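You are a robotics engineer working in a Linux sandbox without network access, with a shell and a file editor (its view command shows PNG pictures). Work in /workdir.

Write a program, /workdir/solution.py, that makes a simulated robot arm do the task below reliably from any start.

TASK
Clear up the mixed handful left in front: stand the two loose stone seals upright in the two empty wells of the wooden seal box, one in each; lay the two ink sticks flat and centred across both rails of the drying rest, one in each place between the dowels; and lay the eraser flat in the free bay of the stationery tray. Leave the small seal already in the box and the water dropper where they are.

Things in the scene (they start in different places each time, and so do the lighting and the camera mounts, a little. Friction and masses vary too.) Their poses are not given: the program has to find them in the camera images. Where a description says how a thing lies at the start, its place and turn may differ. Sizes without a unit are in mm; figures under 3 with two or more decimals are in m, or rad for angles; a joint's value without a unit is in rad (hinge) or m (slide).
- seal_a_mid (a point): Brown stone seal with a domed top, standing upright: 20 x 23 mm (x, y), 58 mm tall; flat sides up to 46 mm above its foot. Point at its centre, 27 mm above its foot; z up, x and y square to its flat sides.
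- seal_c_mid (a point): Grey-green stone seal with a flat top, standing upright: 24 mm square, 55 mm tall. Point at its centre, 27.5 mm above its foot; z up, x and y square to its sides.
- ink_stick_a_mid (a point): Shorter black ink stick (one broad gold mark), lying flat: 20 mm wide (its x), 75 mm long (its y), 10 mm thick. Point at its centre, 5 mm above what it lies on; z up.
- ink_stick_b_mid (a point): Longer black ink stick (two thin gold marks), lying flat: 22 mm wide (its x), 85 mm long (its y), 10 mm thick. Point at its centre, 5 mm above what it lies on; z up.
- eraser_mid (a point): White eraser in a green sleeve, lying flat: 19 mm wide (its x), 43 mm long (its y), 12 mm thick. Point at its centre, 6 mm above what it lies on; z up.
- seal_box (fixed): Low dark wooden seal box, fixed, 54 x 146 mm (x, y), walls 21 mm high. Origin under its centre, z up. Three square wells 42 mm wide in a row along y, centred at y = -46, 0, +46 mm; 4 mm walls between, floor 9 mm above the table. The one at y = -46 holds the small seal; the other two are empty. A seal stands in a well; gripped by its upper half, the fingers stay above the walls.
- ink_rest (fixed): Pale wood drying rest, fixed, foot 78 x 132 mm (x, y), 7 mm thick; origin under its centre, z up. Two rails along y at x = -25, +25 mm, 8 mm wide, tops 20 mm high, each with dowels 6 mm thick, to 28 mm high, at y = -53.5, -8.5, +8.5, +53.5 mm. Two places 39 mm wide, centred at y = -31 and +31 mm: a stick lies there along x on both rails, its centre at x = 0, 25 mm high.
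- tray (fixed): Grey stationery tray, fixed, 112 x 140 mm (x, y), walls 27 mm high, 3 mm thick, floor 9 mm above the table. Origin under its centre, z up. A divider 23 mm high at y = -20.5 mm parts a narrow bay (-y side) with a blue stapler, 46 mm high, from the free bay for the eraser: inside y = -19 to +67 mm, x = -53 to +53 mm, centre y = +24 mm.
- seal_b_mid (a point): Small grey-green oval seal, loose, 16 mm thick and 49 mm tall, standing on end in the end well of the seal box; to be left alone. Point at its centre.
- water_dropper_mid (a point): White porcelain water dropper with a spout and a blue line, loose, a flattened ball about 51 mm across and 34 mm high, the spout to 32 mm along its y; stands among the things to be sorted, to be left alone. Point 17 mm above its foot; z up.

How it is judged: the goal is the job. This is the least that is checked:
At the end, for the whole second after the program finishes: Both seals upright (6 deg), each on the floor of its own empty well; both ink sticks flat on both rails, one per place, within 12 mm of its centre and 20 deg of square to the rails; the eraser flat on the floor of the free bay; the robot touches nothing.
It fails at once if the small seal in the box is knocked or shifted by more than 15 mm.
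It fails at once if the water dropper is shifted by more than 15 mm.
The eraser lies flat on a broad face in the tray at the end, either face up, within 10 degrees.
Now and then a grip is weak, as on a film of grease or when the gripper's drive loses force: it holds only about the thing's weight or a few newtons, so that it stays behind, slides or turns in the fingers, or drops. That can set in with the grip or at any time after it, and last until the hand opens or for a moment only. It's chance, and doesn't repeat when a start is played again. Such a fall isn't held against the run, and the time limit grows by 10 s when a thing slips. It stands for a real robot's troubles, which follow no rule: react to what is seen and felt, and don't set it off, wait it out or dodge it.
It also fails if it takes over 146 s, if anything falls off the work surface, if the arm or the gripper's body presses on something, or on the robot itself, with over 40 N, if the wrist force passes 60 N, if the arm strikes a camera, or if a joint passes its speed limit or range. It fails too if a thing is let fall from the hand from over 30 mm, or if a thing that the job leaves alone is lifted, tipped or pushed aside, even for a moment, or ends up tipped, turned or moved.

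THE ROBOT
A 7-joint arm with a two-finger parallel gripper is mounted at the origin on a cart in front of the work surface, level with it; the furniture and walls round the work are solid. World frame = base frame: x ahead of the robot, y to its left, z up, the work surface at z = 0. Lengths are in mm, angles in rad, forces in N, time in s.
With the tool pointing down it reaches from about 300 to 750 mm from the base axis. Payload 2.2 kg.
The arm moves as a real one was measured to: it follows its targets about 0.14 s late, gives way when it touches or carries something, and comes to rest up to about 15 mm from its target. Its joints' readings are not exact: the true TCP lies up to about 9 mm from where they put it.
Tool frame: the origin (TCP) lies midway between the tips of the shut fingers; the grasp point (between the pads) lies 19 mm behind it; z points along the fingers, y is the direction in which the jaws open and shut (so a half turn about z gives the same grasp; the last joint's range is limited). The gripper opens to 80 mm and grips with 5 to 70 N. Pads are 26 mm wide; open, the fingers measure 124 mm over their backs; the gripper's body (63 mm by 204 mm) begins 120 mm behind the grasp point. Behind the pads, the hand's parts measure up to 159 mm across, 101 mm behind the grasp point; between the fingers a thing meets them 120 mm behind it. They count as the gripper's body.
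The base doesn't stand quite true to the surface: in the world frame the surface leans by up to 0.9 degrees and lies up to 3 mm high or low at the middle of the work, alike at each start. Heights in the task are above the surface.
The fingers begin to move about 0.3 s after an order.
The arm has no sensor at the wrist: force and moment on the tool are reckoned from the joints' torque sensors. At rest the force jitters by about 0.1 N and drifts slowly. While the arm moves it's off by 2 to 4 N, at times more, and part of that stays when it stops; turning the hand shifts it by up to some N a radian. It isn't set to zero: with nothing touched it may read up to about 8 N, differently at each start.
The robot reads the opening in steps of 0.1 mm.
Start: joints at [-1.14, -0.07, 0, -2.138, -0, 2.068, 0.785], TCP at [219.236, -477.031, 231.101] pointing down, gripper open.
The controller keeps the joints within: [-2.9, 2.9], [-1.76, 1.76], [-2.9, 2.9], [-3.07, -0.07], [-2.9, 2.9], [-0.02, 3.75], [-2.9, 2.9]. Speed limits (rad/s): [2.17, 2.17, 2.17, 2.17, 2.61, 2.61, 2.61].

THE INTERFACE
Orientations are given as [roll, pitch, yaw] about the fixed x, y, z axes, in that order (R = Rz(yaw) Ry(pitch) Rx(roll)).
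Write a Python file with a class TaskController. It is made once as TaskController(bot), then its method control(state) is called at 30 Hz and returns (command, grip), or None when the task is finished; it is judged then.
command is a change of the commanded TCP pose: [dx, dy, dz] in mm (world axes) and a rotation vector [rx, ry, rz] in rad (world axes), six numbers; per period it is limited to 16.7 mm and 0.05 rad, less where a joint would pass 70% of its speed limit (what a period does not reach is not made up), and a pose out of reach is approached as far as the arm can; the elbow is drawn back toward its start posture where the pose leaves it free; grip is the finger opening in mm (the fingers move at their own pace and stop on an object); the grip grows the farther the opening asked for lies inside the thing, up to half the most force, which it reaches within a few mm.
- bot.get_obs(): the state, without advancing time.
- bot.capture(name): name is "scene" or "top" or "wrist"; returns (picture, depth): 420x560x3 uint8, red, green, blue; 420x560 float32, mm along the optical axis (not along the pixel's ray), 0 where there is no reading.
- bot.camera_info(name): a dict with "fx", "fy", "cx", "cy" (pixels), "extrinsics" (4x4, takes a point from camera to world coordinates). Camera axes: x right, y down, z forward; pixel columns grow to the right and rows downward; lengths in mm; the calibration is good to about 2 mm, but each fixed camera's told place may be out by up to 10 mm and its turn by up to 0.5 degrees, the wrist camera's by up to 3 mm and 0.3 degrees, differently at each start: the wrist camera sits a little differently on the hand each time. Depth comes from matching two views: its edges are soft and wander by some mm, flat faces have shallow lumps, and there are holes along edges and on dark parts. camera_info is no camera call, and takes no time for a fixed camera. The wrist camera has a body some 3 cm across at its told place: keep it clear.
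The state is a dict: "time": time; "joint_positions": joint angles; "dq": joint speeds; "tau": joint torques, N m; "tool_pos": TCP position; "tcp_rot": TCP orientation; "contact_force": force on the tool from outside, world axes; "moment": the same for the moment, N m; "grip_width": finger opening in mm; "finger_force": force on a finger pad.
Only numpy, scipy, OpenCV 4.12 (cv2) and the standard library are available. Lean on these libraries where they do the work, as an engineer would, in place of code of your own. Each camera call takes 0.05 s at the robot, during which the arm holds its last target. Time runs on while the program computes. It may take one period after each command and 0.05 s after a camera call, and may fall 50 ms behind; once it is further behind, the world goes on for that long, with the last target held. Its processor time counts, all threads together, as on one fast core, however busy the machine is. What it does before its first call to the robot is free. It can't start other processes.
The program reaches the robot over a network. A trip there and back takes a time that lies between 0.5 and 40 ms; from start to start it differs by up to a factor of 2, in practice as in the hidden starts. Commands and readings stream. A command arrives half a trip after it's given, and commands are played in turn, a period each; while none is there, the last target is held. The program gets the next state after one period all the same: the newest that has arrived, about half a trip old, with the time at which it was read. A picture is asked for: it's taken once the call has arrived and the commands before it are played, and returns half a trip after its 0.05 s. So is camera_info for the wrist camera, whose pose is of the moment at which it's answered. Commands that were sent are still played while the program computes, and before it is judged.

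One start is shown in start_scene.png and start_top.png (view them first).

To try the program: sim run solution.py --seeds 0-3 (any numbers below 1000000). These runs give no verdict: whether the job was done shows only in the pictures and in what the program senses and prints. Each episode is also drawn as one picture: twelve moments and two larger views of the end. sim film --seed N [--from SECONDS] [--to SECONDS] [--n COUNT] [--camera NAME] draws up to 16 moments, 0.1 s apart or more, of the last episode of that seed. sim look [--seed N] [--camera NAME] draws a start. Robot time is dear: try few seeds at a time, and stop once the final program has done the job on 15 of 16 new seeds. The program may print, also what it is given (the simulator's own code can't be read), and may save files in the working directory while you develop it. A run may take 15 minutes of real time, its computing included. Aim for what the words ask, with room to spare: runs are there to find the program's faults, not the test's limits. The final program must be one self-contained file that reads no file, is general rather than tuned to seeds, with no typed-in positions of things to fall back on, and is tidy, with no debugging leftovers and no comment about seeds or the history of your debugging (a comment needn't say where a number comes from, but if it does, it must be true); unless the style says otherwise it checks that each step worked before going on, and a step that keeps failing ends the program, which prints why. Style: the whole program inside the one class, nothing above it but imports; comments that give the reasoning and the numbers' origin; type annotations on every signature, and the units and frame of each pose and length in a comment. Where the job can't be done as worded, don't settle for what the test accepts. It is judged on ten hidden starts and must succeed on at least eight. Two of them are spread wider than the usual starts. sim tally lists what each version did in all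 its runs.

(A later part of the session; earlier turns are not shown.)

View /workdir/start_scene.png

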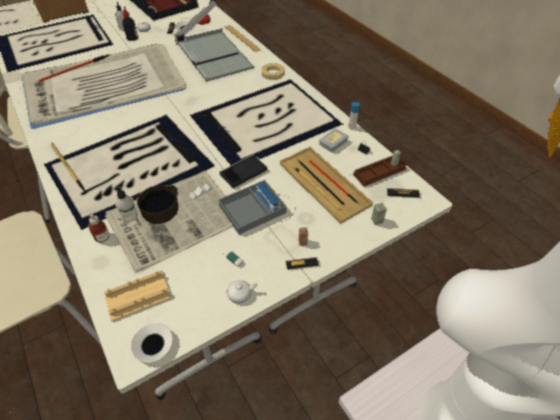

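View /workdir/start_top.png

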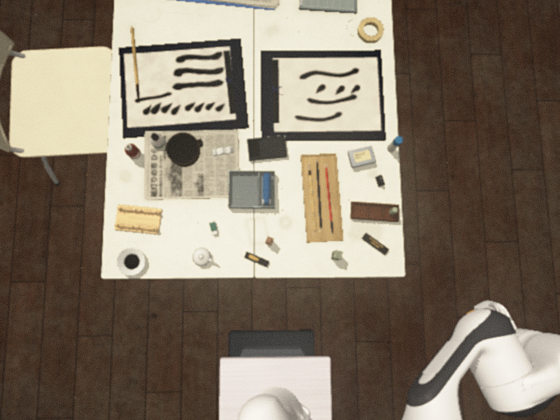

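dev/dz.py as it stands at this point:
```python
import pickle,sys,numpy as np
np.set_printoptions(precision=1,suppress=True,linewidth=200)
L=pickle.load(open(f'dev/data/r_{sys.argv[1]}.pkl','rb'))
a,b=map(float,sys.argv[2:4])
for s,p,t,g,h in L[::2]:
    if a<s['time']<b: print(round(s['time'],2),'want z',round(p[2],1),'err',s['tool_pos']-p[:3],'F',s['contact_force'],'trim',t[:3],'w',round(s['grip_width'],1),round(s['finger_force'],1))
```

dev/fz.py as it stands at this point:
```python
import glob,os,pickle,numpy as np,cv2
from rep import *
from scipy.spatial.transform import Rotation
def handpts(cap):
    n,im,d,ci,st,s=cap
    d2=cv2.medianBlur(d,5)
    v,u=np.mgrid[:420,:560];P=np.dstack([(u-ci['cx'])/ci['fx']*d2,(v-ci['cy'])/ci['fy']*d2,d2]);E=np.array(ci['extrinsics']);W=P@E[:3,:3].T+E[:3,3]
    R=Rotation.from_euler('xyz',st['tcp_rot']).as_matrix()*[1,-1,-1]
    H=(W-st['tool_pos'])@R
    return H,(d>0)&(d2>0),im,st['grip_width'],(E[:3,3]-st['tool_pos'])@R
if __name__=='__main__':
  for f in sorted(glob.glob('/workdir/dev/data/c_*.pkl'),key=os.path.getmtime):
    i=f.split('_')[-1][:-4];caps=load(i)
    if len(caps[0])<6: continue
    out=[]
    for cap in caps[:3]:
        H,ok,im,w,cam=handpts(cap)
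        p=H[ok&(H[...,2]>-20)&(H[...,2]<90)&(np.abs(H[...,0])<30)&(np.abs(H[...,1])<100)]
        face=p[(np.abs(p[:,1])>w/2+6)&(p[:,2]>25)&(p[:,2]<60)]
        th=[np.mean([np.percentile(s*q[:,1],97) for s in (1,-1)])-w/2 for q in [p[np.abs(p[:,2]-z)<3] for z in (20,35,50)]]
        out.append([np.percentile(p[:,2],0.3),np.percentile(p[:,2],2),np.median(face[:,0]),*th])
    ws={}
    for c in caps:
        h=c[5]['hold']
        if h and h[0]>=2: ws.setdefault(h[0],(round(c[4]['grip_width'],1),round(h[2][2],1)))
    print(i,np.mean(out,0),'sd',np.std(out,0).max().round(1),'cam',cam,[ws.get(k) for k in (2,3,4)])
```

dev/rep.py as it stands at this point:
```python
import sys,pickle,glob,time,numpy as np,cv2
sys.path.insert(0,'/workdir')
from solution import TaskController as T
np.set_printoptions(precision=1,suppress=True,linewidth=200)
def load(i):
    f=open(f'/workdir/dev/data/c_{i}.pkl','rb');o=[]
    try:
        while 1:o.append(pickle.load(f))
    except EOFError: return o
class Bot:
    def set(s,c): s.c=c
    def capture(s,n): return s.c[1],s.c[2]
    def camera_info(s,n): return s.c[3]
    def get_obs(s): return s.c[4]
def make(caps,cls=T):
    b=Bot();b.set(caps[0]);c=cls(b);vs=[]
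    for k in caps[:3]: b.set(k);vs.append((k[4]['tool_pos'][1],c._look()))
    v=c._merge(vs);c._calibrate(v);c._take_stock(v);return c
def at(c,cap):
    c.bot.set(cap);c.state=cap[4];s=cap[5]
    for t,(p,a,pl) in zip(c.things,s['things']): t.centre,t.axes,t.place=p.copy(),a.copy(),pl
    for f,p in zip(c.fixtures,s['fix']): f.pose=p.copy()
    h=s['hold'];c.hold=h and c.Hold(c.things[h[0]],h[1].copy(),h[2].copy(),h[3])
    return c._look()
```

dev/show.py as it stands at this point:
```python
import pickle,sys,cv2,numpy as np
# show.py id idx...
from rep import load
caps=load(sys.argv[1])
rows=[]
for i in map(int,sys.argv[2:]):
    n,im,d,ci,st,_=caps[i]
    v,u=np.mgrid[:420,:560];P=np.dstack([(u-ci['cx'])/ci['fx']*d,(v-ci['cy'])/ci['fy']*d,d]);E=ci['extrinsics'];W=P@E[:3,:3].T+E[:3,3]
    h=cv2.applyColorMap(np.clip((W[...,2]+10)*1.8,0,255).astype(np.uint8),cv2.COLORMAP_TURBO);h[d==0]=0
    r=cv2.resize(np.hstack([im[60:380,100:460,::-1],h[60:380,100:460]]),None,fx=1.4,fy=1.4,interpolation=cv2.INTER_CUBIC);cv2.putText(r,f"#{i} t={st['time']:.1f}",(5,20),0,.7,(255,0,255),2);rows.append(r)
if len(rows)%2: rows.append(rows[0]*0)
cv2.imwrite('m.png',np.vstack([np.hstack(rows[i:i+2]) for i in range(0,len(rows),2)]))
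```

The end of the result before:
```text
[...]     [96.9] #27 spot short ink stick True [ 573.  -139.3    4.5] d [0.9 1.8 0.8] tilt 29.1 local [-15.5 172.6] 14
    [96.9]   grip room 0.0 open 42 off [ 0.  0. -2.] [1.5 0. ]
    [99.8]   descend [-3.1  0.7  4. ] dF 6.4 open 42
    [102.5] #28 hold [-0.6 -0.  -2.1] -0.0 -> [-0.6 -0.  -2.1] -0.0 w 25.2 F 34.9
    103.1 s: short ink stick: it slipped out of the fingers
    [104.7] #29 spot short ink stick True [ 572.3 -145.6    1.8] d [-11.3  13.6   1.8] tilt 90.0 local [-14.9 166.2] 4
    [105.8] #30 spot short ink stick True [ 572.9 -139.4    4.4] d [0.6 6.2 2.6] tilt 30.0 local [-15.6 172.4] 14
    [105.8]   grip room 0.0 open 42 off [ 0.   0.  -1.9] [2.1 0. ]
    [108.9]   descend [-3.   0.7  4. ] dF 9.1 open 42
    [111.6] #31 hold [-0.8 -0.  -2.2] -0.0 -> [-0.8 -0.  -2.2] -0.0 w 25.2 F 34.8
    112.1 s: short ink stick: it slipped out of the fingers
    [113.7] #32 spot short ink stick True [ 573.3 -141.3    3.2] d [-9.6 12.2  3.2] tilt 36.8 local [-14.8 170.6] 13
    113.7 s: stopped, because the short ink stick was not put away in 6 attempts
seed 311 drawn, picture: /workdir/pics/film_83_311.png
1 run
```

```bash
cd /workdir && sed -i 's/L\[::2\]/L[::int(sys.argv[4]) if len(sys.argv)>4 else 2]/' dev/dz.py; python3 dev/dz.py 642 49.7 51.3 1; echo; python3 dev/dz.py 642 57.1 58 1; cat dev/bl.py; PYTHONPATH=dev:$PYTHONPATH python3 dev/fz.py | sed 's/np.float64//g' | tail -3
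```

```text
49.73 want z 10.1 err [-2.6 -1.7 -0.7] F [ 2.  -2.6  0.9] trim [ 9.6  6.  -7.6] w 42.2 0.0
49.77 want z 10.1 err [-1.8 -1.3 -0.2] F [ 2.3 -2.5  0.6] trim [ 9.8  6.2 -7.6] w 42.2 0.0
49.8 want z 10.1 err [-1.  -1.   0.4] F [ 2.6 -2.   0.4] trim [ 9.8  6.2 -7.6] w 42.2 0.0
49.83 want z 10.1 err [-0.3 -0.6  0.9] F [ 1.6 -2.4  0.8] trim [ 9.8  6.2 -7.6] w 42.2 0.0
49.87 want z 10.1 err [ 0.3 -0.4  1.3] F [ 1.  -2.1  1.3] trim [ 9.8  6.2 -7.6] w 42.2 0.0
49.9 want z 10.1 err [ 0.7 -0.2  1.5] F [ 0.9 -1.9  0.6] trim [ 9.8  6.2 -7.6] w 42.2 0.0
49.93 want z 10.1 err [ 0.9 -0.1  1.6] F [ 0.2 -2.2  0. ] trim [ 9.8  6.2 -7.6] w 42.2 0.0
49.97 want z 10.1 err [ 0.9 -0.1  1.6] F [-0.  -2.4 -0.2] trim [ 9.8  6.2 -7.6] w 42.2 0.0
50.0 want z 10.1 err [ 0.9 -0.2  1.5] F [ 0.1 -2.7  0. ] trim [ 9.8  6.2 -7.6] w 42.2 0.0
50.03 want z 10.1 err [ 0.8 -0.2  1.4] F [ 0.2 -2.7 -0.2] trim [ 9.8  6.2 -7.6] w 42.2 0.0
50.07 want z 10.1 err [ 0.7 -0.3  1.2] F [ 0.6 -3.  -0.1] trim [ 9.8  6.2 -7.6] w 42.2 0.0
50.1 want z 10.1 err [ 0.7 -0.4  1.1] F [ 0.9 -2.9 -0.1] trim [ 9.8  6.2 -7.6] w 42.2 0.0
50.13 want z 10.1 err [ 0.6 -0.5  0.9] F [ 1.1 -3.   0.1] trim [ 9.8  6.2 -7.6] w 42.1 0.0
50.17 want z 10.1 err [ 0.5 -0.5  0.8] F [ 1.5 -3.1  0.5] trim [ 9.8  6.2 -7.6] w 40.6 0.0
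50.2 want z 10.1 err [ 0.5 -0.6  0.7] F [ 1.6 -3.2  0.6] trim [ 9.8  6.2 -7.6] w 38.2 0.0
50.23 want z 10.1 err [ 0.5 -0.6  0.6] F [ 1.5 -3.   0.2] trim [ 9.8  6.2 -7.6] w 35.2 0.0
50.27 want z 10.1 err [ 0.5 -0.7  0.6] F [ 1.5 -3.1  0.1] trim [ 9.8  6.2 -7.6] w 32.2 0.0
50.3 want z 10.1 err [ 0.5 -0.7  0.6] F [ 1.4 -2.8  0.1] trim [ 9.8  6.2 -7.6] w 29.0 0.0
50.33 want z 10.1 err [ 0.5 -0.7  0.6] F [ 1.2 -2.8 -0. ] trim [ 9.8  6.2 -7.6] w 25.7 0.0
50.37 want z 10.1 err [ 0.5 -0.7  0.6] F [ 1.1 -2.7  0.3] trim [ 9.8  6.2 -7.6] w 22.3 0.1
50.4 want z 10.1 err [ 0.5 -0.7  0.6] F [ 1.3 -2.8  0.3] trim [ 9.8  6.2 -7.6] w 19.2 24.4
50.43 want z 10.1 err [ 0.5 -0.8  0.6] F [ 1.2 -2.7  0.4] trim [ 9.8  6.2 -7.6] w 18.7 35.0
50.47 want z 10.1 err [ 0.5 -0.8  0.6] F [ 1.3 -2.7  0.4] trim [ 9.8  6.2 -7.6] w 18.7 35.0
50.5 want z 10.1 err [ 0.5 -0.8  0.6] F [ 1.4 -2.6  0.5] trim [ 9.8  6.2 -7.6] w 18.7 35.0
50.53 want z 10.1 err [ 0.5 -0.8  0.6] F [ 1.4 -2.9  0.3] trim [ 9.8  6.2 -7.6] w 17.1 28.4
50.57 want z 10.1 err [ 0.5 -0.8  0.6] F [ 1.4 -2.8  0.1] trim [ 9.8  6.2 -7.6] w 18.0 10.9
50.6 want z 10.1 err [ 0.5 -0.8  0.6] F [ 1.4 -2.7  0.1] trim [ 9.8  6.2 -7.6] w 20.0 5.0
50.63 want z 10.1 err [ 0.5 -0.8  0.6] F [ 1.4 -2.7  0.4] trim [ 9.8  6.2 -7.6] w 20.3 4.1
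50.67 want z 10.1 err [ 0.5 -0.8  0.6] F [ 1.4 -2.4  0.5] trim [ 9.8  6.2 -7.6] w 20.4 3.9
50.7 want z 10.5 err [ 0.5 -0.8  0.2] F [ 1.6 -2.3  0.5] trim [ 9.8  6.3 -7.7] w 20.4 3.8
50.73 want z 11.5 err [ 0.5 -0.8 -0.8] F [ 1.7 -2.2  0.4] trim [ 9.7  6.4 -7.7] w 20.4 3.8
50.77 want z 13.1 err [ 0.5 -0.8 -2.4] F [ 1.7 -2.2  0.5] trim [ 9.6  6.5 -7.8] w 20.4 3.8
50.8 want z 15.2 err [ 0.5 -0.8 -4.5] F [ 1.6 -2.4  0.5] trim [ 9.6  6.6 -7.8] w 20.4 3.8
50.83 want z 17.8 err [ 0.6 -0.8 -7.1] F [ 1.3 -2.5  0.3] trim [ 9.5  6.7 -7.8] w 20.4 3.8
50.87 want z 20.9 err [  0.7  -0.7 -10.1] F [ 1.8 -2.9  0.1] trim [ 9.4  6.8 -7.8] w 20.4 3.8
50.9 want z 24.2 err [  0.9  -0.7 -13.3] F [ 2.  -2.3 -0.2] trim [ 9.3  6.9 -7.6] w 20.4 3.8
50.93 want z 27.7 err [  1.2  -0.6 -16.5] F [ 1.1 -2.9  0.2] trim [ 9.2  7.  -7.3] w 20.3 3.8
50.97 want z 31.0 err [  1.5  -0.6 -19.5] F [ 2.2 -3.3  1. ] trim [ 9.  7. -7.] w 20.1 3.8
51.0 want z 33.6 err [  1.9  -0.5 -21.5] F [ 1.5 -3.4  0.7] trim [ 8.9  7.1 -6.4] w 19.9 3.8
51.03 want z 35.4 err [  2.4  -0.4 -22.3] F [ 2.3 -3.8  0.4] trim [ 8.6  7.1 -5.8] w 19.5 3.8
51.07 want z 36.0 err [  2.9  -0.2 -21.5] F [ 2.9 -3.2  2. ] trim [ 8.4  7.1 -5. ] w 15.9 0.9
51.1 want z 36.0 err [  3.7  -0.  -19.4] F [ 4.1 -1.6  0.7] trim [ 8.   7.1 -4.1] w 9.2 0.0
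51.13 want z 36.0 err [  4.4   0.1 -16.8] F [ 3.7 -1.8 -0.2] trim [ 7.5  7.1 -3.1] w 4.5 0.0
51.17 want z 36.5 err [  5.    0.3 -14.4] F [ 3.3 -1.6 -0.6] trim [ 7.   7.1 -2.2] w 2.2 0.0
51.2 want z 37.7 err [  5.5   0.5 -12.6] F [ 2.4 -2.2  0.9] trim [ 6.3  7.  -1.3] w 1.1 0.0
51.23 want z 39.6 err [  5.8   0.6 -11.5] F [ 2.2 -2.   0.8] trim [ 5.6  6.9 -0.6] w 0.5 0.0
51.27 want z 42.2 err [  5.9   0.7 -11.2] F [ 2.7 -1.9  0.4] trim [ 4.9  6.8 -0. ] w 0.5 0.0

57.12 want z 11.2 err [0.6 0.2 1.2] F [ 1.6 -3.6  1. ] trim [ 8.7  4.6 -6.5] w 42.2 0.0
57.16 want z 11.2 err [0.5 0.2 1. ] F [ 1.1 -3.5  0.9] trim [ 8.7  4.6 -6.5] w 42.2 0.0
57.19 want z 11.2 err [0.4 0.1 0.8] F [ 0.6 -3.4  1. ] trim [ 8.7  4.6 -6.5] w 42.1 0.0
57.23 want z 11.2 err [0.4 0.1 0.7] F [ 0.9 -3.2  1.4] trim [ 8.7  4.6 -6.5] w 40.6 0.0
57.26 want z 11.2 err [0.3 0.1 0.6] F [ 1.1 -3.2  1.3] trim [ 8.7  4.6 -6.5] w 38.2 0.0
57.29 want z 11.2 err [0.3 0.1 0.5] F [ 1.3 -2.9  1.1] trim [ 8.7  4.6 -6.5] w 35.4 0.0
57.33 want z 11.2 err [0.2 0.1 0.5] F [ 1.3 -2.8  1.2] trim [ 8.7  4.6 -6.5] w 32.2 0.0
57.36 want z 11.2 err [0.2 0.1 0.5] F [ 1.4 -2.7  1.3] trim [ 8.7  4.6 -6.5] w 29.0 0.0
57.39 want z 11.2 err [0.2 0.1 0.5] F [ 1.2 -2.4  1.3] trim [ 8.7  4.6 -6.5] w 25.7 0.3
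57.42 want z 11.2 err [0.2 0.1 0.5] F [ 1.5 -2.   1.1] trim [ 8.7  4.6 -6.5] w 22.4 0.2
57.46 want z 11.2 err [0.2 0.1 0.5] F [ 1.2 -2.   0.9] trim [ 8.7  4.6 -6.5] w 19.1 8.1
57.49 want z 11.2 err [0.3 0.1 0.5] F [ 1.2 -1.8  0.7] trim [ 8.7  4.6 -6.5] w 16.0 23.0
57.52 want z 11.2 err [0.4 0.1 0.6] F [-0.4 -3.2  7.9] trim [ 8.7  4.6 -6.5] w 12.7 10.1
57.56 want z 11.2 err [1.1 0.2 1.1] F [ 0.4 -4.3  6.3] trim [ 8.7  4.6 -6.5] w 9.4 8.4
57.59 want z 11.2 err [1.8 0.4 1.5] F [ 0.2 -3.8  4.4] trim [ 8.7  4.6 -6.5] w 6.0 7.4
57.62 want z 11.2 err [2.2 0.5 1.7] F [ 0.6 -4.1  3.3] trim [ 8.7  4.6 -6.5] w 3.1 6.8
57.66 want z 11.2 err [2.3 0.5 1.8] F [ 0.9 -4.4  2.4] trim [ 8.7  4.6 -6.5] w 1.6 6.4
57.69 want z 11.2 err [2.3 0.4 1.8] F [ 0.5 -4.3  1.7] trim [ 8.7  4.6 -6.5] w 0.9 6.2
57.73 want z 11.2 err [2.3 0.5 1.7] F [ 0.3 -4.3  1.7] trim [ 8.7  4.6 -6.5] w 0.5 6.2
57.76 want z 11.2 err [2.2 0.5 1.6] F [ 0.9 -4.1  1.6] trim [ 8.7  4.6 -6.5] w 0.5 6.2
57.79 want z 11.8 err [2.2 0.5 1. ] F [ 0.9 -4.1  1.5] trim [ 8.4  4.5 -6.8] w 0.5 6.3
57.83 want z 13.3 err [ 2.2  0.5 -0.5] F [ 0.8 -4.   1.5] trim [ 8.2  4.4 -7. ] w 0.5 6.3
57.86 want z 15.7 err [ 2.2  0.5 -2.9] F [ 0.9 -4.   1.6] trim [ 7.9  4.4 -7.2] w 0.5 6.3
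57.89 want z 18.9 err [ 2.2  0.5 -6. ] F [ 0.9 -3.9  1.6] trim [ 7.6  4.3 -7.3] w 0.5 6.3
57.92 want z 22.8 err [  2.2   0.5 -10. ] F [ 1.  -3.9  1.5] trim [ 7.3  4.2 -7.4] w 0.5 6.3
57.96 want z 27.3 err [  2.2   0.5 -14.5] F [ 1.  -3.9  1.5] trim [ 7.1  4.2 -7.4] w 0.5 6.3
57.99 want z 32.4 err [  2.1   0.5 -19.5] F [ 1.1 -3.6  1.2] trim [ 6.9  4.1 -7.2] w 0.5 6.1
from rep import *
import solution
src=open('solution.py').read().replace("            if cost < best[0]:","            if not as_at_start: print('   ',round(cost,2),round(np.sqrt(2*fit.cost/len(points)),2),(axes[:,2]).round(1),centre,round(unlike))\n            if cost < best[0]:")
exec(src,solution.__dict__)
class D(solution.TaskController):
    def _fit(s,t,b,g,a):
        if not a: s.o.append(b);print(' blob',len(b.points),b.points.mean(0),s._colour_misfit(t,b.colours))
        return super()._fit(t,b,g,a)
out=[]
for a in sys.argv[1:]:
    i,k,ti=a.split(':');caps=load(i);c=make(caps,D);v=at(c,caps[int(k)]);t=c.things[int(ti)];c.o=[];print(a);c0=t.centre.copy()
    print(c._spot(t,v,170),t.centre)
    im=np.zeros((600,1200,3),np.uint8);px=lambda p:(300-(p[:,1]-c0[1])*3,300-(p[:,0]-c0[0])*3)
    u,w=px(v.points);m=(u>=0)&(u<598)&(w>=0)&(w<598);u,w=u[m].astype(int),w[m].astype(int)
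    hc=cv2.applyColorMap(np.clip(v.points[m,2]*4+10,0,255).astype(np.uint8),cv2.COLORMAP_TURBO)[:,0]
    for du in(0,1,2):
        for dw in (0,1,2): im[w+dw,u+du]=np.clip(v.colours[m][:,::-1]*230,0,255);im[w+dw,u+du+600]=hc
    for b in c.o:
        for x,y in zip(*px(b.points)): cv2.circle(im,(int(x)+600,int(y)),0,(255,0,255),-1)
    import itertools
    q=np.array(list(itertools.product((-.5,.5),repeat=3)))*t.size@t.axes.T+t.centre;x,y=px(q)
    for i in range(8):
        for j in (1,2,4):
            if not i&j: cv2.line(im,(int(x[i]),int(y[i])),(int(x[i|j]),int(y[i|j])),(0,0,255))
    out.append(cv2.resize(im,None,fx=.75,fy=.75))
if len(out)%2: out.append(out[0]*0)
cv2.imwrite('m.png',np.vstack([np.hstack(out[i:i+2]) for i in range(0,len(out),2)]))
5884 [ 4.9 12.3 10.7  9.8 16.7 22.5] sd 2.2 cam [ 84.9 -12.1 184.6] [None, None, None]
642 [ 8.6 15.1 12.7  8.8 15.5 21.1] sd 0.8 cam [ 84.9 -12.1 184.5] [None, None, None]
5269 [ 3.5 11.5 11.9 11.9 18.1 23.1] sd 0.8 cam [ 84.9 -12.1 184.6] [(19.5, (2.3)), (25.1, (-3.0)), None]
```

```bash
cd /workdir && cat > dev/st.py <<'E'
from rep import *
import os
class D(T):
    def _fit(s,t,b,g,a):
        r=super()._fit(t,b,g,a)
        if a: s.o.setdefault(t.name,[]).append((r[0],b,r[1],r[2]))
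        return r
    o=None
ids=sys.argv[1:] or [f.split('_')[-1][:-4] for f in sorted(glob.glob('/workdir/dev/data/c_*.pkl'),key=os.path.getmtime)]
for i in ids:
    D.o={};caps=load(i)
    try: c=make(caps,D)
    except Exception as e: print(i,'FAIL',e);continue
    line=[]
    for t in c.things:
        r=sorted(D.o[t.name],key=lambda x:x[0]);line.append('%.1f/%.1f/%.1f'%tuple(min(x[0],99) for x in r[:3]))
        if len(ids)==1:
            for x in r[:4]: print(t.name,round(x[0],2),x[2],'n',len(x[1].points),'top',np.percentile(x[1].points[:,2],[50,90]),'tilt',np.degrees(np.arccos(x[3][2,2])).round(),'col',round(c._colour_misfit(t,x[1].colours),2),np.percentile(x[1].colours.max(1),[25,50,75])*10)
    print(i,len(D.o[t.name]),*line)
E
export PYTHONPATH=dev:$PYTHONPATH; python3 dev/st.py 5269; python3 dev/st.py; python3 dev/show.py 5269 0 1 15 17
```

View /workdir/m.png

```text
grey-green seal 2.24 [437.8 172.8  27.7] n 565 top [39.  54.9] tilt 0.0 col 0.0 [3.8 5.2 6.1]
grey-green seal inf [0. 0. 0.] n 281 top [11.4 12.8] tilt 0.0 col 0.0 [4.3 4.7 8.4]
grey-green seal inf [0. 0. 0.] n 842 top [23.  28.6] tilt 0.0 col 0.0 [ 8.  9. 10.]
grey-green seal inf [0. 0. 0.] n 434 top [ 9.7 11. ] tilt 0.0 col 1.63 [1.3 1.8 6.3]
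brown seal 1.86 [495.2 -14.5  27.4] n 271 top [32.5 49.7] tilt 16.0 col 0.0 [4.3 5.9 8.1]
brown seal 5.5 [438.9 172.9  33. ] n 565 top [39.  54.9] tilt 15.0 col 2.7 [3.8 5.2 6.1]
brown seal inf [0. 0. 0.] n 281 top [11.4 12.8] tilt 0.0 col 2.52 [4.3 4.7 8.4]
brown seal inf [0. 0. 0.] n 842 top [23.  28.6] tilt 0.0 col 2.31 [ 8.  9. 10.]
long ink stick 0.87 [493.8 103.4   5.2] n 601 top [10.1 10.7] tilt 1.0 col 0.0 [1.3 1.5 3.6]
long ink stick 1.88 [ 420.7 -214.3    5. ] n 434 top [ 9.7 11. ] tilt 1.0 col 0.0 [1.3 1.8 6.3]
long ink stick 1.89 [ 573.3 -148.3    5.8] n 221 top [10.9 11.6] tilt 0.0 col 0.0 [0.9 1.2 2.3]
long ink stick 2.51 [754.3  22.8   6.7] n 483 top [11.3 13.5] tilt 10.0 col 0.0 [0.9 1.4 1.6]
short ink stick 1.27 [ 572.8 -143.5    5.8] n 221 top [10.9 11.6] tilt 1.0 col 0.0 [0.9 1.2 2.3]
short ink stick 1.34 [ 421.  -209.     5.1] n 434 top [ 9.7 11. ] tilt 0.0 col 0.0 [1.3 1.8 6.3]
short ink stick 1.65 [493.7 102.7   5.2] n 601 top [10.1 10.7] tilt 1.0 col 0.0 [1.3 1.5 3.6]
short ink stick 3.35 [751.2  24.3   7.1] n 483 top [11.3 13.5] tilt 10.0 col 0.0 [0.9 1.4 1.6]
eraser 1.0 [416.6 -93.9   6. ] n 281 top [11.4 12.8] tilt 1.0 col 0.0 [4.3 4.7 8.4]
eraser 2.93 [ 701.5 -144.6    5. ] n 140 top [10.8 11.7] tilt 0.0 col 1.57 [1.  1.1 1.8]
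eraser 4.0 [ 649.  -329.6   11.3] n 294 top [14.6 22.1] tilt 27.0 col 1.24 [0.7 1.2 1.7]
eraser 6.62 [439.6 172.5  32.3] n 565 top [39.  54.9] tilt 99.0 col 2.21 [3.8 5.2 6.1]
5269 22 2.2/99.0/99.0 1.9/5.5/99.0 0.9/1.9/1.9 1.3/1.3/1.7 1.0/2.9/4.0
1371 19 2.0/99.0/99.0 1.8/5.1/99.0 1.2/1.6/3.4 1.3/2.2/3.0 1.2/7.1/99.0
6267 19 1.9/99.0/99.0 1.7/4.5/99.0 1.0/1.8/3.8 1.2/2.0/3.2 1.0/99.0/99.0
5448 19 3.0/99.0/99.0 1.6/6.1/99.0 0.9/1.6/3.7 0.9/1.4/3.1 1.0/7.5/99.0
9165 20 2.4/5.0/99.0 2.2/5.6/99.0 0.9/1.2/3.4 1.1/1.7/2.9 0.9/3.4/4.8
4192 18 1.9/4.7/99.0 1.1/4.6/99.0 0.9/1.6/3.7 1.0/1.6/3.2 1.0/99.0/99.0
15886 21 2.2/4.8/99.0 1.2/5.7/99.0 0.9/1.5/1.7 1.2/1.5/1.5 1.1/3.3/6.0
3278 20 2.5/99.0/99.0 2.2/5.7/99.0 0.9/1.6/3.2 0.9/1.7/3.1 1.2/4.1/7.6
33817 22 2.5/99.0/99.0 1.8/5.5/99.0 1.0/1.4/2.2 0.9/1.4/1.9 1.2/99.0/99.0
5602 17 2.5/99.0/99.0 1.8/5.3/99.0 1.3/1.5/1.5 1.0/2.3/2.4 1.0/4.1/7.5
1086 21 1.1/99.0/99.0 1.8/4.5/99.0 1.1/1.4/3.4 0.9/1.2/3.2 1.1/4.7/6.6
11353 20 2.4/99.0/99.0 2.1/5.0/99.0 1.0/1.6/1.9 1.0/1.7/1.9 1.1/99.0/99.0
8949 18 2.3/5.1/99.0 1.6/5.1/99.0 1.0/1.6/4.3 1.0/1.6/3.7 1.3/5.4/99.0
208 19 1.8/99.0/99.0 2.0/4.9/99.0 1.1/1.4/1.7 1.0/1.4/1.5 1.6/4.5/6.5
6719 20 2.5/99.0/99.0 1.5/5.7/99.0 0.9/1.5/2.0 0.9/1.6/1.6 1.2/7.0/7.1
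18228 21 1.7/5.2/99.0 1.7/4.9/99.0 1.3/1.8/3.2 1.2/2.3/3.5 1.1/99.0/99.0
4767 20 1.8/99.0/99.0 1.9/4.8/99.0 1.0/1.4/1.8 1.1/1.6/1.9 1.1/3.6/4.0
18139 20 1.4/4.5/99.0 1.5/4.5/99.0 1.0/1.6/2.2 0.9/1.5/1.9 1.3/6.3/99.0
13305 21 1.8/99.0/99.0 1.7/4.7/99.0 1.3/1.6/1.7 1.0/1.4/1.7 1.4/4.3/5.1
19521 20 2.5/99.0/99.0 2.0/4.8/99.0 1.1/1.5/1.7 1.0/1.6/1.9 1.2/99.0/99.0
13854 20 2.4/4.9/99.0 2.3/5.5/99.0 1.0/1.5/2.1 0.9/1.6/2.1 1.0/7.1/7.6
9459 22 1.8/99.0/99.0 2.0/4.9/99.0 0.9/1.6/1.7 1.0/1.3/1.7 0.9/2.9/7.1
21667 18 2.5/99.0/99.0 1.4/5.2/99.0 0.9/1.9/2.2 1.2/1.5/2.3 1.2/5.5/99.0
834 21 2.4/99.0/99.0 1.5/5.3/99.0 1.4/1.7/2.7 1.2/1.2/3.3 1.0/3.6/99.0
6744 16 2.2/99.0/99.0 1.4/5.5/99.0 1.0/1.5/1.5 1.2/1.6/2.4 1.3/7.3/99.0
3917 16 2.5/99.0/99.0 1.8/5.9/99.0 1.0/1.7/3.7 0.9/1.5/3.1 1.3/4.1/6.7
1699 20 1.8/99.0/99.0 1.8/4.3/99.0 1.0/1.7/2.0 1.1/1.3/1.5 1.1/99.0/99.0
188 21 2.1/99.0/99.0 1.4/4.9/99.0 0.9/1.7/2.3 1.2/1.8/3.1 1.4/99.0/99.0
17282 20 2.3/5.2/99.0 2.2/5.0/99.0 1.0/1.5/3.5 0.9/1.7/3.4 1.0/4.0/99.0
6677 20 2.8/4.3/99.0 1.9/5.7/99.0 0.9/1.5/2.1 0.9/1.4/1.8 1.2/6.9/7.4
5884 21 2.3/99.0/99.0 1.8/5.3/99.0 1.0/1.4/1.6 0.9/1.6/1.7 1.0/5.5/7.2
642 19 2.2/4.4/99.0 1.6/5.2/99.0 0.9/1.6/2.1 0.9/1.4/1.6 1.3/6.7/99.0
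5269 22 2.2/99.0/99.0 1.9/5.5/99.0 0.9/1.9/1.9 1.3/1.3/1.7 1.0/2.9/4.0
```

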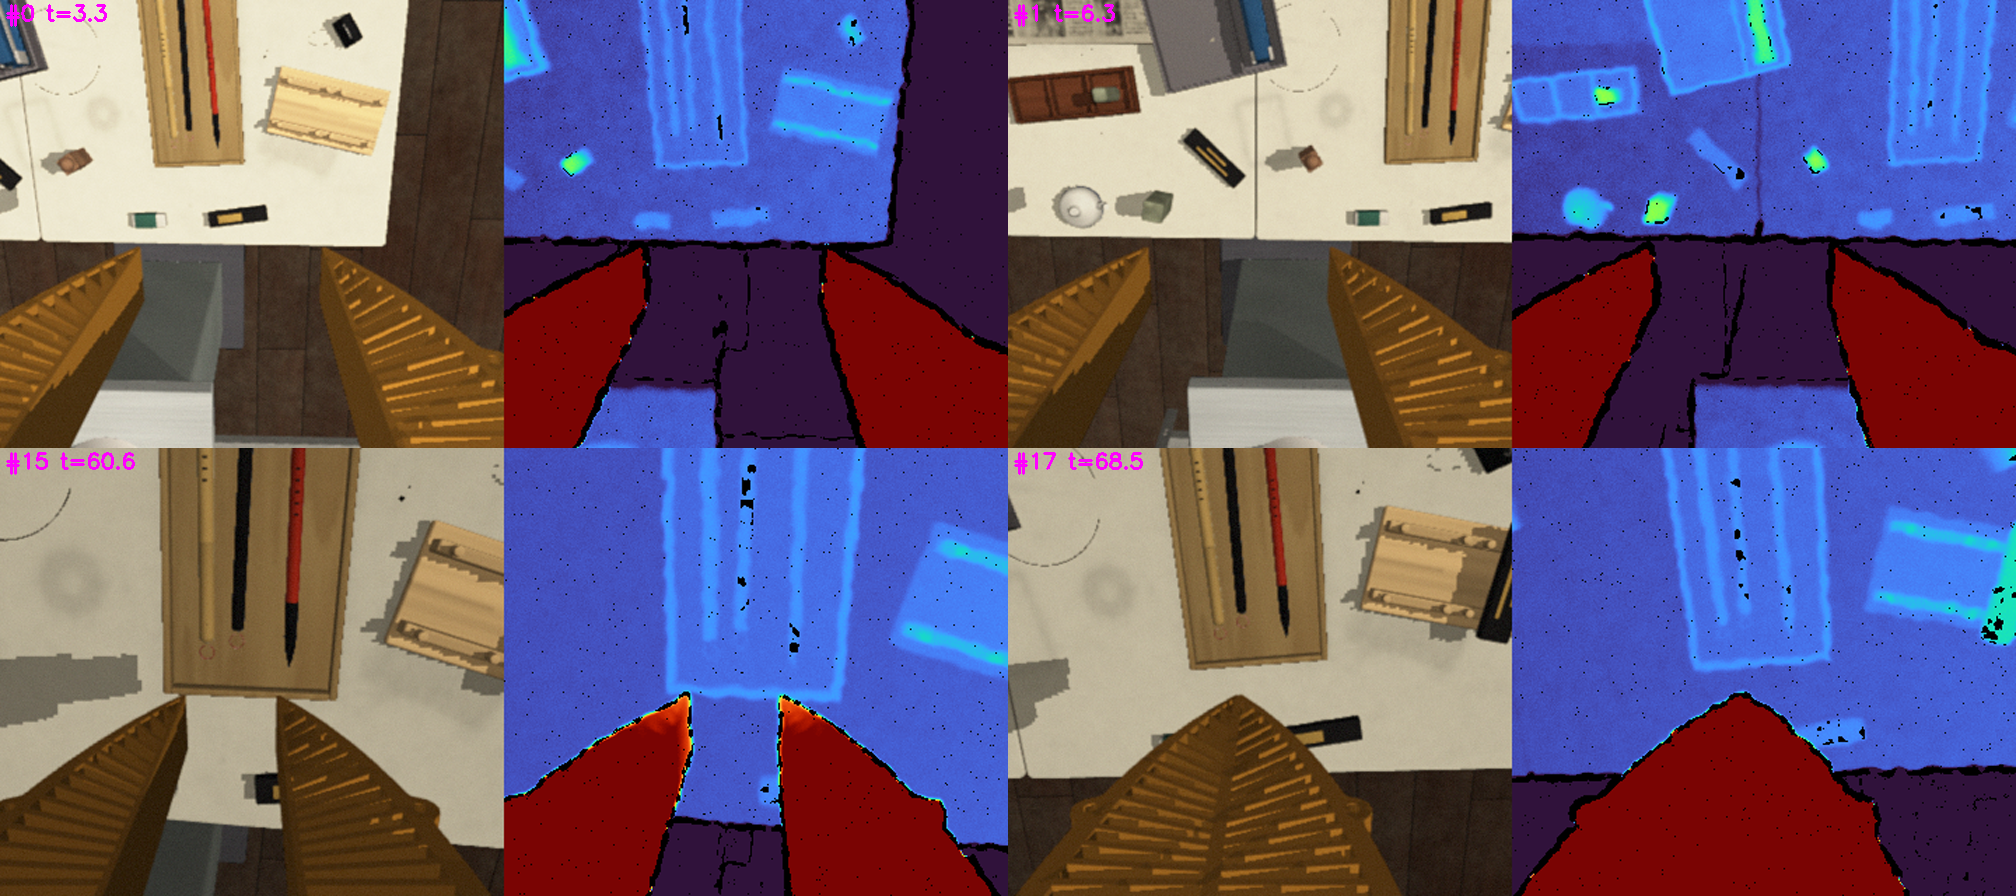

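```bash
cd /workdir && cat > dev/ft.py <<'E'
from rep import *
import os
class D(T):
    def _fit(s,t,b,g,a):
        r=super()._fit(t,b,g,a)
        if a and t.colour=='black' and r[0]<4.5: s.o.setdefault(id(b),[b,g,[]])[2].append(r)
        return r
for i in [f.split('_')[-1][:-4] for f in sorted(glob.glob('/workdir/dev/data/c_*.pkl'),key=os.path.getmtime)]:
    D.o={};c=make(load(i),D)
    for b,g,rs in D.o.values():
        r=min(rs,key=lambda r:r[0]);dark=b.colours.max(1)<0.35
        d=sorted(cv2.minAreaRect(b.points[dark,:2].astype('f4'))[1]);a=sorted(cv2.minAreaRect(b.points[:,:2].astype('f4'))[1])
        own=(b.points-r[1])@r[2];mid=(np.abs(own[:,0])<6)&(np.abs(own[:,1])<22)
        gold=(b.colours[:,0]>1.6*b.colours[:,2])&(b.colours[:,0]>.3)
        print(i,r[1],'cost',np.array([x[0] for x in rs]),'ground',np.median(g[c._cell(b.points)]).round(1),'dark',np.array(d),'all',np.array(a),'gold',gold[mid].mean().round(2))
E
export PYTHONPATH=dev:$PYTHONPATH; python3 dev/ft.py
```

```text
1371 [442.2 181.    5. ] cost [1.6 1.3] ground 0.0 dark [24.2 72. ] all [27.  76.5] gold 0.57
1371 [441.1 -58.8   5. ] cost [1.2 2.2] ground 0.0 dark [22.9 86. ] all [25.5 89.4] gold 0.64
1371 [733.6 254.   33.5] cost [3.4 3. ] ground 3.3 dark [28.  75.3] all [28.  78.3] gold 0.0
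1371 [652.6 -99.    6.1] cost [4.] ground 3.7 dark [0. 0.] all [ 7.8 66. ] gold 0.65
6267 [467.8 167.7   5.5] cost [1. 2.] ground 0.0 dark [24.4 87.7] all [25.9 87.6] gold 0.49
6267 [ 447.4 -101.4    4.8] cost [1.8 1.2] ground 0.0 dark [20.  73.5] all [25.5 73.5] gold 0.53
6267 [733.7 249.4  29.7] cost [3.8 3.2] ground 3.3 dark [23.3 69.5] all [23.3 71.4] gold 0.0
6267 [ 668.9 -206.     5.7] cost [4.2] ground 3.9 dark [0. 0.] all [ 7.8 76.6] gold 0.85
5448 [458.  242.4   5.1] cost [1.6 0.9] ground 0.0 dark [20.4 74.5] all [21.5 75. ] gold 0.47
5448 [ 467.3 -321.7    5.2] cost [0.9 1.4] ground 0.0 dark [22.  82.4] all [23.5 83.3] gold 0.59
5448 [732.4 251.5  29.7] cost [3.7 3.1] ground 3.4 dark [26.9 71.1] all [26.6 73.9] gold 0.0
9165 [ 442.  -285.4    4.8] cost [1.2 1.1] ground 0.0 dark [20.1 72.8] all [23.1 79. ] gold 0.59
9165 [537.1 -36.1   5.3] cost [0.9 1.7] ground 0.0 dark [21.4 82.3] all [23.4 85.2] gold 0.18
9165 [733.1 253.8  31.5] cost [3.4 2.9] ground 3.1 dark [25.2 73.4] all [25.2 73.9] gold 0.0
9165 [651.9 -97.6   6.4] cost [4.2] ground 4.0 dark [0. 0.] all [ 8.3 63. ] gold 0.75
4192 [ 436.5 -297.     5.1] cost [0.9 1.6] ground 0.0 dark [18.8 80.3] all [23.6 85. ] gold 0.64
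4192 [425.6 228.4   4.8] cost [1.6 1. ] ground 0.0 dark [16.6 63. ] all [22.  73.5] gold 0.57
4192 [734.2 256.1  33.3] cost [3.7 3.2] ground 3.1 dark [25.6 72.1] all [25.6 72.4] gold 0.0
15886 [430.3  99.7   5.1] cost [1.7 1.2] ground 0.0 dark [18.8 72.4] all [22.1 72.4] gold 0.61
15886 [495.1 -33.1   5.3] cost [0.9 1.5] ground 0.0 dark [23.3 84.8] all [24.4 85.2] gold 0.42
15886 [ 527.7 -106.8    5.7] cost [2.9 3.7] ground 3.9 dark [0. 0.] all [ 7.9 87. ] gold 0.92
15886 [ 566.1 -146.7    6. ] cost [1.8 1.5] ground 3.7 dark [ 5.6 78.8] all [ 8.3 78.7] gold 0.2
15886 [ 677.  -145.1    6. ] cost [1.5 2.4] ground 4.3 dark [ 6.9 87.4] all [ 8.7 87.4] gold 0.08
15886 [731.2 254.2  30.2] cost [3.7 3.1] ground 3.1 dark [26.5 73.1] all [26.5 74.3] gold 0.0
3278 [493.  -49.7   4.7] cost [1.6 0.9] ground 0.0 dark [18.9 71.1] all [21.5 72.6] gold 0.65
3278 [557.4  51.7   5.2] cost [0.9 1.7] ground 0.0 dark [22.1 83.1] all [26.  84.4] gold 0.65
3278 [736.2 250.4  33.5] cost [3.2 3.2] ground 3.4 dark [25.7 79.1] all [26.4 81.9] gold 0.0
3278 [ 748.9 -176.4    6.2] cost [3.9 3.1] ground 3.5 dark [ 1.6 55.6] all [13.  65.3] gold 0.83
33817 [ 435.3 -184.7    5.1] cost [1.  1.9] ground 0.0 dark [21.6 83.2] all [25.6 86.8] gold 0.61
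33817 [ 489.5 -182.     5.5] cost [3.6 3.2] ground 3.3 dark [0. 0.] all [22.5 75. ] gold 0.68
33817 [533.9 -50.4   4.9] cost [1.4 0.9] ground 0.0 dark [16.1 72.6] all [22.4 75.4] gold 0.6
33817 [ 583.8 -147.9    6.3] cost [2.9] ground 4.4 dark [  6.4 103.2] all [  9.5 103.2] gold 0.12
33817 [ 687.3 -144.9    6.3] cost [2.2 1.4] ground 4.3 dark [ 6.4 74.4] all [ 8.1 74.5] gold 0.04
33817 [736.  252.3  33.5] cost [3.2 3.1] ground 3.2 dark [23.8 79. ] all [23.9 82.1] gold 0.0
5602 [421.7 196.8   5.3] cost [1.3 2.4] ground 0.0 dark [22.5 85.9] all [24.9 90.5] gold 0.68
5602 [ 486.4 -326.2    4.6] cost [1.5 1. ] ground 0.0 dark [19.2 73. ] all [23.2 76. ] gold 0.67
5602 [ 638.  -147.9    5.9] cost [1.5 2.3] ground 4.1 dark [ 6.3 87.3] all [ 8.4 87.3] gold 0.0
5602 [732.4 245.2  28.6] cost [3.7 3.2] ground 3.1 dark [25.4 66.7] all [26.1 69.5] gold 0.0
1086 [ 411.7 -116.9    5.2] cost [1.1 1.2] ground 0.0 dark [21.7 81. ] all [23.2 80.9] gold 0.44
1086 [ 502.5 -300.8    4.8] cost [1.4 0.9] ground 0.0 dark [18.4 73.9] all [21.6 76.7] gold 0.63
1086 [733.6 253.8  33.4] cost [3.4 3.2] ground 3.0 dark [28.4 72.3] all [28.4 74.7] gold 0.0
1086 [ 483.5 -180.     5.9] cost [4.1] ground 3.8 dark [0. 0.] all [13.8 70.8] gold 0.88
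11353 [ 418.3 -150.7    5.1] cost [1.  1.9] ground 0.0 dark [21.  84.3] all [24.5 88. ] gold 0.5
11353 [508.5  -4.7   5. ] cost [1.6 1. ] ground 0.0 dark [18.5 71.4] all [22.1 75.1] gold 0.61
11353 [ 579.8 -147.2    6. ] cost [2.4 1.7] ground 4.3 dark [ 6.8 66.2] all [ 9.3 66.2] gold 0.1
11353 [718.8 -97.7   6.5] cost [3.5 4.4] ground 3.8 dark [ 1.1 26. ] all [37.9 81. ] gold 0.87
11353 [732.4 251.7  29.8] cost [4.5 3.8] ground 2.9 dark [22.3 62.4] all [22.3 62.4] gold 0.0
11353 [747.   26.    8.5] cost [1.9 2.4] ground 0.0 dark [13.4 85.4] all [13.6 87.7] gold 0.0
11353 [ 439.7 -380.3    7.2] cost [4.] ground 0.0 dark [ 1.3 19. ] all [22.4 47.5] gold 0.0
8949 [422.1 233.8   5. ] cost [1.  1.6] ground 0.0 dark [20.3 81.6] all [24.9 83.5] gold 0.57
8949 [487.4 228.9   4.5] cost [1.6 1. ] ground 0.0 dark [17.6 70.5] all [22.8 73. ] gold 0.61
8949 [733.  249.2  27.7] cost [4.3 3.7] ground 2.9 dark [24.8 68. ] all [24.9 70.1] gold 0.0
208 [ 422.1 -297.     5.5] cost [1.1 1.4] ground 0.0 dark [21.  80.7] all [24.8 82. ] gold 0.73
208 [ 450.6 -104.3    4.8] cost [1.4 1. ] ground 0.0 dark [20.1 76.1] all [22.  76.8] gold 0.56
208 [ 561.3 -147.9    6.3] cost [2.2 1.5] ground 4.5 dark [ 6.5 68.6] all [10.  70.6] gold 0.32
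208 [ 653.4 -144.5    6.1] cost [1.7 2.5] ground 4.2 dark [ 6.2 88.4] all [ 7.9 88.6] gold 0.14
208 [731.1 251.9  28.6] cost [3.9 3.3] ground 3.2 dark [26.5 71. ] all [26.6 72.4] gold 0.0
6719 [ 411.9 -291.4    4.9] cost [1.5 0.9] ground 0.0 dark [19.2 72.7] all [21.9 75.7] gold 0.65
6719 [444.9 294.8   5.1] cost [0.9 1.6] ground 0.0 dark [20.9 82.4] all [22.5 86.4] gold 0.66
6719 [734.  248.9  28.7] cost [4.1 3.5] ground 2.8 dark [22.3 62.6] all [22.3 63. ] gold 0.0
6719 [757.8  25.9   6.6] cost [2.  1.6] ground 0.0 dark [ 9.1 78.2] all [ 9.1 78.9] gold 0.0
18228 [423.1  88.1   4.3] cost [1.8 1.2] ground 0.0 dark [18.7 69.3] all [22.6 70. ] gold 0.61
18228 [457.7 320.2   5. ] cost [1.3 2.3] ground 0.0 dark [18.4 53.1] all [25.8 90.1] gold 0.53
18228 [734.7 246.3  27.7] cost [4.1 3.5] ground 3.6 dark [22.7 60. ] all [22.7 60. ] gold 0.0
18228 [749.2  18.6   7.4] cost [3.2] ground 0.0 dark [ 11.4 102.9] all [ 11.5 104.2] gold 0.0
4767 [437.8 306.8   4.5] cost [1.4 1.1] ground 0.0 dark [19.5 73.6] all [24.  77.2] gold 0.59
4767 [476.7  50.3   5. ] cost [1.  1.9] ground 0.0 dark [21.  83.9] all [22.9 89.8] gold 0.67
4767 [ 508.5 -111.9    5.6] cost [4.2 3.8] ground 3.7 dark [0. 0.] all [26.9 67. ] gold 0.9
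4767 [ 565.9 -141.5    5.9] cost [2.3 1.6] ground 4.0 dark [ 6.5 68.2] all [10.  68.3] gold 0.54
4767 [733.9 249.8  28.6] cost [4.1 3.5] ground 2.9 dark [22.7 68.5] all [22.7 70.3] gold 0.0
4767 [757.8  24.4   6.7] cost [1.8 2.2] ground 0.0 dark [ 9.9 85.7] all [10.3 85.8] gold 0.0
4767 [ 694.1 -143.     5.7] cost [2.2] ground 4.0 dark [ 6.3 58.5] all [ 8.4 58.5] gold 0.16
18139 [ 444.8 -287.1    4.7] cost [1.6 0.9] ground 0.0 dark [19.7 73. ] all [21.  75.2] gold 0.52
18139 [464.5  58.6   5.4] cost [1.  1.9] ground 0.0 dark [20.8 84.1] all [26.1 86.9] gold 0.4
18139 [755.7  26.9   7.2] cost [2.2 1.5] ground 0.0 dark [10.3 72.2] all [10.7 77.4] gold 0.0
18139 [734.  250.3  29.4] cost [3.8] ground 3.2 dark [22.  65.1] all [22.  65.6] gold 0.0
13305 [442.4 324.9   4.5] cost [1.7 1. ] ground 0.0 dark [19.5 74.4] all [23.1 74.7] gold 0.51
13305 [441.5 242.2   4.9] cost [1.3 1.7] ground 0.0 dark [22.2 81.2] all [26.9 82.6] gold 0.39
13305 [ 586.2 -148.4    5.9] cost [1.8 2.7] ground 4.2 dark [ 6.7 91.5] all [ 9.1 91.5] gold 0.2
13305 [611.7 -96.    5.6] cost [3.9] ground 4.0 dark [0. 0.] all [ 8.3 86.3] gold 0.04
13305 [ 679.1 -142.9    5.8] cost [1.6 1.7] ground 4.0 dark [ 6.3 81.1] all [ 7.5 81.3] gold 0.18
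13305 [731.5 252.7  30. ] cost [4.  3.4] ground 3.1 dark [23.2 66.7] all [23.2 69.5] gold 0.0
13305 [755.6  28.4   6.1] cost [2.3 1.4] ground 0.0 dark [11.8 77.5] all [11.7 78. ] gold 0.0
19521 [513.8 114.1   4.8] cost [1.5 1. ] ground 0.0 dark [20.1 74.5] all [22.  76.2] gold 0.6
19521 [550.  -29.7   5.2] cost [1.1 1.6] ground 0.0 dark [20.6 81.3] all [25.3 82.5] gold 0.55
19521 [731.9 251.7  27.4] cost [4.3 3.7] ground 3.5 dark [26.5 68.7] all [26.5 68.7] gold 0.0
19521 [ 753.7 -129.4    8.1] cost [4.3 3.6] ground 3.2 dark [0. 0.] all [18.6 61.9] gold 0.95
19521 [754.3  24.5   6.5] cost [1.7 1.9] ground 0.0 dark [13.8 79.5] all [13.9 83. ] gold 0.0
13854 [433.   80.7   5.1] cost [1.  1.6] ground 0.0 dark [20.7 83.3] all [23.6 85. ] gold 0.51
13854 [476.1 312.1   4.7] cost [1.5 0.9] ground 0.0 dark [18.2 72. ] all [22.3 74.8] gold 0.59
13854 [731.5 250.9  28.8] cost [4.  3.4] ground 2.7 dark [25.6 67.5] all [25.6 69. ] gold 0.0
13854 [741.8  18.7   9.5] cost [2.1 2.8] ground 0.0 dark [13.8 90.4] all [13.8 90.4] gold 0.0
13854 [ 557.8 -147.5    5.6] cost [2.1] ground 4.0 dark [ 5.2 59.1] all [ 8.1 59.1] gold 0.25
9459 [ 418.1 -332.3    4.7] cost [1.6 1. ] ground 0.0 dark [18.7 72.2] all [22.6 73.1] gold 0.51
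9459 [467.5 298.2   5.5] cost [0.9 1.7] ground 0.0 dark [21.2 82.9] all [24.8 86.1] gold 0.65
9459 [ 680.7 -139.8    6.1] cost [1.7 1.3] ground 4.2 dark [ 6.6 77.1] all [ 9.2 77.3] gold 0.1
9459 [729.8 258.3  31.3] cost [3.4 3. ] ground 3.3 dark [29.7 77.4] all [29.8 77.6] gold 0.0
9459 [ 593.6 -103.4    5.9] cost [4.3] ground 4.0 dark [0. 0.] all [ 7.1 70.8] gold 0.81
21667 [ 413.4 -120.2    4.5] cost [1.9 1.2] ground 0.0 dark [18.7 69.2] all [21.2 69.2] gold 0.65
21667 [547.5  44.8   5.1] cost [0.9 1.5] ground 0.0 dark [20.9 83.1] all [23.6 84. ] gold 0.41
21667 [ 577.5 -152.2    5.9] cost [2.2 3.2] ground 3.8 dark [ 6.8 95.9] all [ 9.6 95.9] gold 0.14
21667 [732.7 249.3  28.1] cost [3.8 3.3] ground 3.3 dark [25.4 67.5] all [25.4 67.5] gold 0.0
21667 [747.7  12.5   8.2] cost [3.5] ground 0.0 dark [ 13.9 107.9] all [ 14.4 109.5] gold 0.0
21667 [ 573.1 -105.7    5.2] cost [4.2] ground 3.8 dark [0. 0.] all [ 6.6 60.1] gold 0.82
21667 [ 658.2 -152.4    5.5] cost [2.3] ground 4.3 dark [ 6.4 54.9] all [ 8.4 54.9] gold 0.04
834 [ 415.6 -136.2    5.8] cost [1.4 1.2] ground 0.0 dark [21.7 78.1] all [25.3 78.2] gold 0.67
834 [452.1   5.7   4.5] cost [1.7 1.2] ground 0.0 dark [18.9 71.3] all [23.8 73.7] gold 0.67
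834 [ 576.2 -146.6    6.1] cost [2.7] ground 4.3 dark [  6.4 100.7] all [  9.3 101. ] gold 0.12
834 [733.3 252.3  28.8] cost [3.9 3.3] ground 2.7 dark [23.2 69.4] all [23.2 69.4] gold 0.0
834 [746.7  18.1   8.2] cost [2.8] ground 0.0 dark [12.7 99.6] all [ 12.7 101.1] gold 0.0
6744 [ 436.9 -283.5    5.1] cost [1.  1.6] ground 0.0 dark [21.6 83.2] all [24.8 84.6] gold 0.67
6744 [429.8  65.2   4.1] cost [1.5 1.2] ground 0.0 dark [20.2 72.5] all [22.6 77.2] gold 0.54
6744 [732.9 248.5  29.3] cost [4.1 3.5] ground 2.9 dark [23.2 65.8] all [23.2 66.5] gold 0.0
6744 [756.5  21.2   6.8] cost [1.5 2.4] ground 0.0 dark [13.2 87.7] all [13.7 88.9] gold 0.0
6744 [458.7 160.    6.6] cost [3.5] ground 0.0 dark [ 1.  16.1] all [25. 48.] gold 0.0
6744 [ 574.4 -108.5    5.2] cost [4.1] ground 4.0 dark [0. 0.] all [ 7.  57.1] gold 0.87
3917 [ 443.8 -202.7    4.9] cost [1.  1.5] ground 0.0 dark [22.1 83.8] all [24.2 83.9] gold 0.28
3917 [495.4 122.2   4.3] cost [1.7 0.9] ground 0.0 dark [18.3 72.1] all [19.8 74.4] gold 0.46
3917 [732.  255.2  33.2] cost [3.7 3.1] ground 3.2 dark [27.5 69.9] all [27.5 69.9] gold 0.0
1699 [436.3 234.5   5. ] cost [1.  1.5] ground 0.0 dark [21.6 82.3] all [23.8 84.6] gold 0.7
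1699 [442.9  51.    4.9] cost [1.7 1.1] ground 0.0 dark [19.7 70.9] all [22.9 74.5] gold 0.46
1699 [ 670.  -151.9    5.8] cost [2.  1.3] ground 4.3 dark [ 6.6 72.6] all [ 8.6 73. ] gold 0.02
1699 [736.1 250.1  33.4] cost [3.9 3.6] ground 3.1 dark [25.  67.4] all [25.  67.7] gold 0.0
1699 [752.8  14.7   7.2] cost [3.2] ground 0.0 dark [ 13.2 102.2] all [ 13.2 104.9] gold 0.0
1699 [ 406.4 -150.3    6.6] cost [3.8] ground 0.0 dark [0. 0.] all [20.5 47.4] gold 0.0
1699 [ 560.7 -149.2    5.8] cost [2.2] ground 4.0 dark [ 6.7 59.3] all [ 9.3 59.4] gold 0.17
188 [ 441.9 -168.4    5. ] cost [0.9 1.8] ground 0.0 dark [21.8 82.8] all [22.7 86.7] gold 0.69
188 [471.  154.6   4.3] cost [1.7 1.2] ground 0.0 dark [22.8 73.5] all [25.2 73.6] gold 0.59
188 [ 633.1 -103.3    5.6] cost [4.] ground 4.1 dark [0. 0.] all [ 7.7 96.3] gold 0.5
188 [731.8 248.7  28.6] cost [3.8 3.3] ground 3.1 dark [25.4 66.5] all [25.4 66.5] gold 0.0
188 [750.1  17.1   7.2] cost [2.3 3.1] ground 0.0 dark [13.1 94.9] all [13.1 94.9] gold 0.0
17282 [421.5 304.7   5. ] cost [1.  1.7] ground 0.0 dark [21.3 82. ] all [24.  84.1] gold 0.62
17282 [458.9 195.1   4.5] cost [1.5 0.9] ground 0.0 dark [17.8 74.9] all [20.3 76.6] gold 0.6
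17282 [731.5 249.8  29.9] cost [4.  3.4] ground 3.0 dark [24.3 67.5] all [24.3 68.5] gold 0.0
17282 [752.   16.    7.5] cost [3.5] ground 0.0 dark [ 12.9 107.4] all [ 13.5 109.1] gold 0.0
17282 [ 493.1 -115.6    5.6] cost [4.2] ground 3.8 dark [0. 0.] all [20.5 47.6] gold 0.77
6677 [477.6  44.2   4.8] cost [1.5 0.9] ground 0.0 dark [17.8 70.5] all [21.3 76.6] gold 0.55
6677 [527.3 -12.1   5.1] cost [0.9 1.8] ground 0.0 dark [20.1 82.8] all [22.9 87. ] gold 0.41
6677 [ 685.2 -145.7    6. ] cost [2.1 1.4] ground 4.1 dark [ 6.5 71. ] all [11.1 71.3] gold 0.19
6677 [734.5 251.   33.8] cost [4.  3.7] ground 3.3 dark [26.2 73.4] all [26.2 78.9] gold 0.0
5884 [486.3  99.8   5. ] cost [1.  1.7] ground 0.0 dark [20.9 82.4] all [24.4 84.7] gold 0.65
5884 [557.2  20.1   4.2] cost [1.4 0.9] ground 0.0 dark [18.6 72.2] all [21.6 76.6] gold 0.57
5884 [ 636.  -146.1    5.9] cost [1.6 1.6] ground 4.3 dark [ 6.7 80.6] all [ 9.  80.7] gold 0.24
5884 [732.  248.3  28.5] cost [3.8 3.2] ground 3.4 dark [24.5 67.2] all [24.5 70.2] gold 0.0
5884 [752.4  20.9   6.7] cost [1.7 1.7] ground 0.0 dark [13.5 82.3] all [13.5 82.5] gold 0.0
5884 [ 558.  -154.7    5.6] cost [2.1] ground 4.0 dark [ 6.5 58.8] all [ 9.6 58.9] gold 0.17
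642 [468.8 -25.6   4.3] cost [1.6 0.9] ground 0.0 dark [19.2 71.9] all [20.7 73.6] gold 0.53
642 [498.1 216.8   5.4] cost [0.9 1.6] ground 0.0 dark [22.4 82.3] all [24.6 84.7] gold 0.28
642 [731.8 251.4  28.9] cost [4.1 3.6] ground 3.1 dark [23.5 63.2] all [23.5 63.2] gold 0.0
642 [754.   28.2   6.6] cost [2.1 1.4] ground 0.0 dark [11.8 73.2] all [12.4 77.1] gold 0.0
5269 [ 421.  -209.     5.1] cost [1.9 1.3] ground 0.0 dark [19.1 71.5] all [23.2 71.5] gold 0.54
5269 [493.8 103.4   5.2] cost [0.9 1.7] ground 0.0 dark [21.6 82.7] all [24.6 85.1] gold 0.64
5269 [ 572.8 -143.5    5.8] cost [1.9 1.3] ground 4.0 dark [ 6.4 76.1] all [ 9.  76.1] gold 0.31
5269 [733.7 248.3  28.9] cost [4.  3.4] ground 3.0 dark [22.7 66.4] all [22.7 66.5] gold 0.0
5269 [754.3  22.8   6.7] cost [2.5 3.3] ground 0.0 dark [12.1 92.9] all [12.9 97.7] gold 0.0
```

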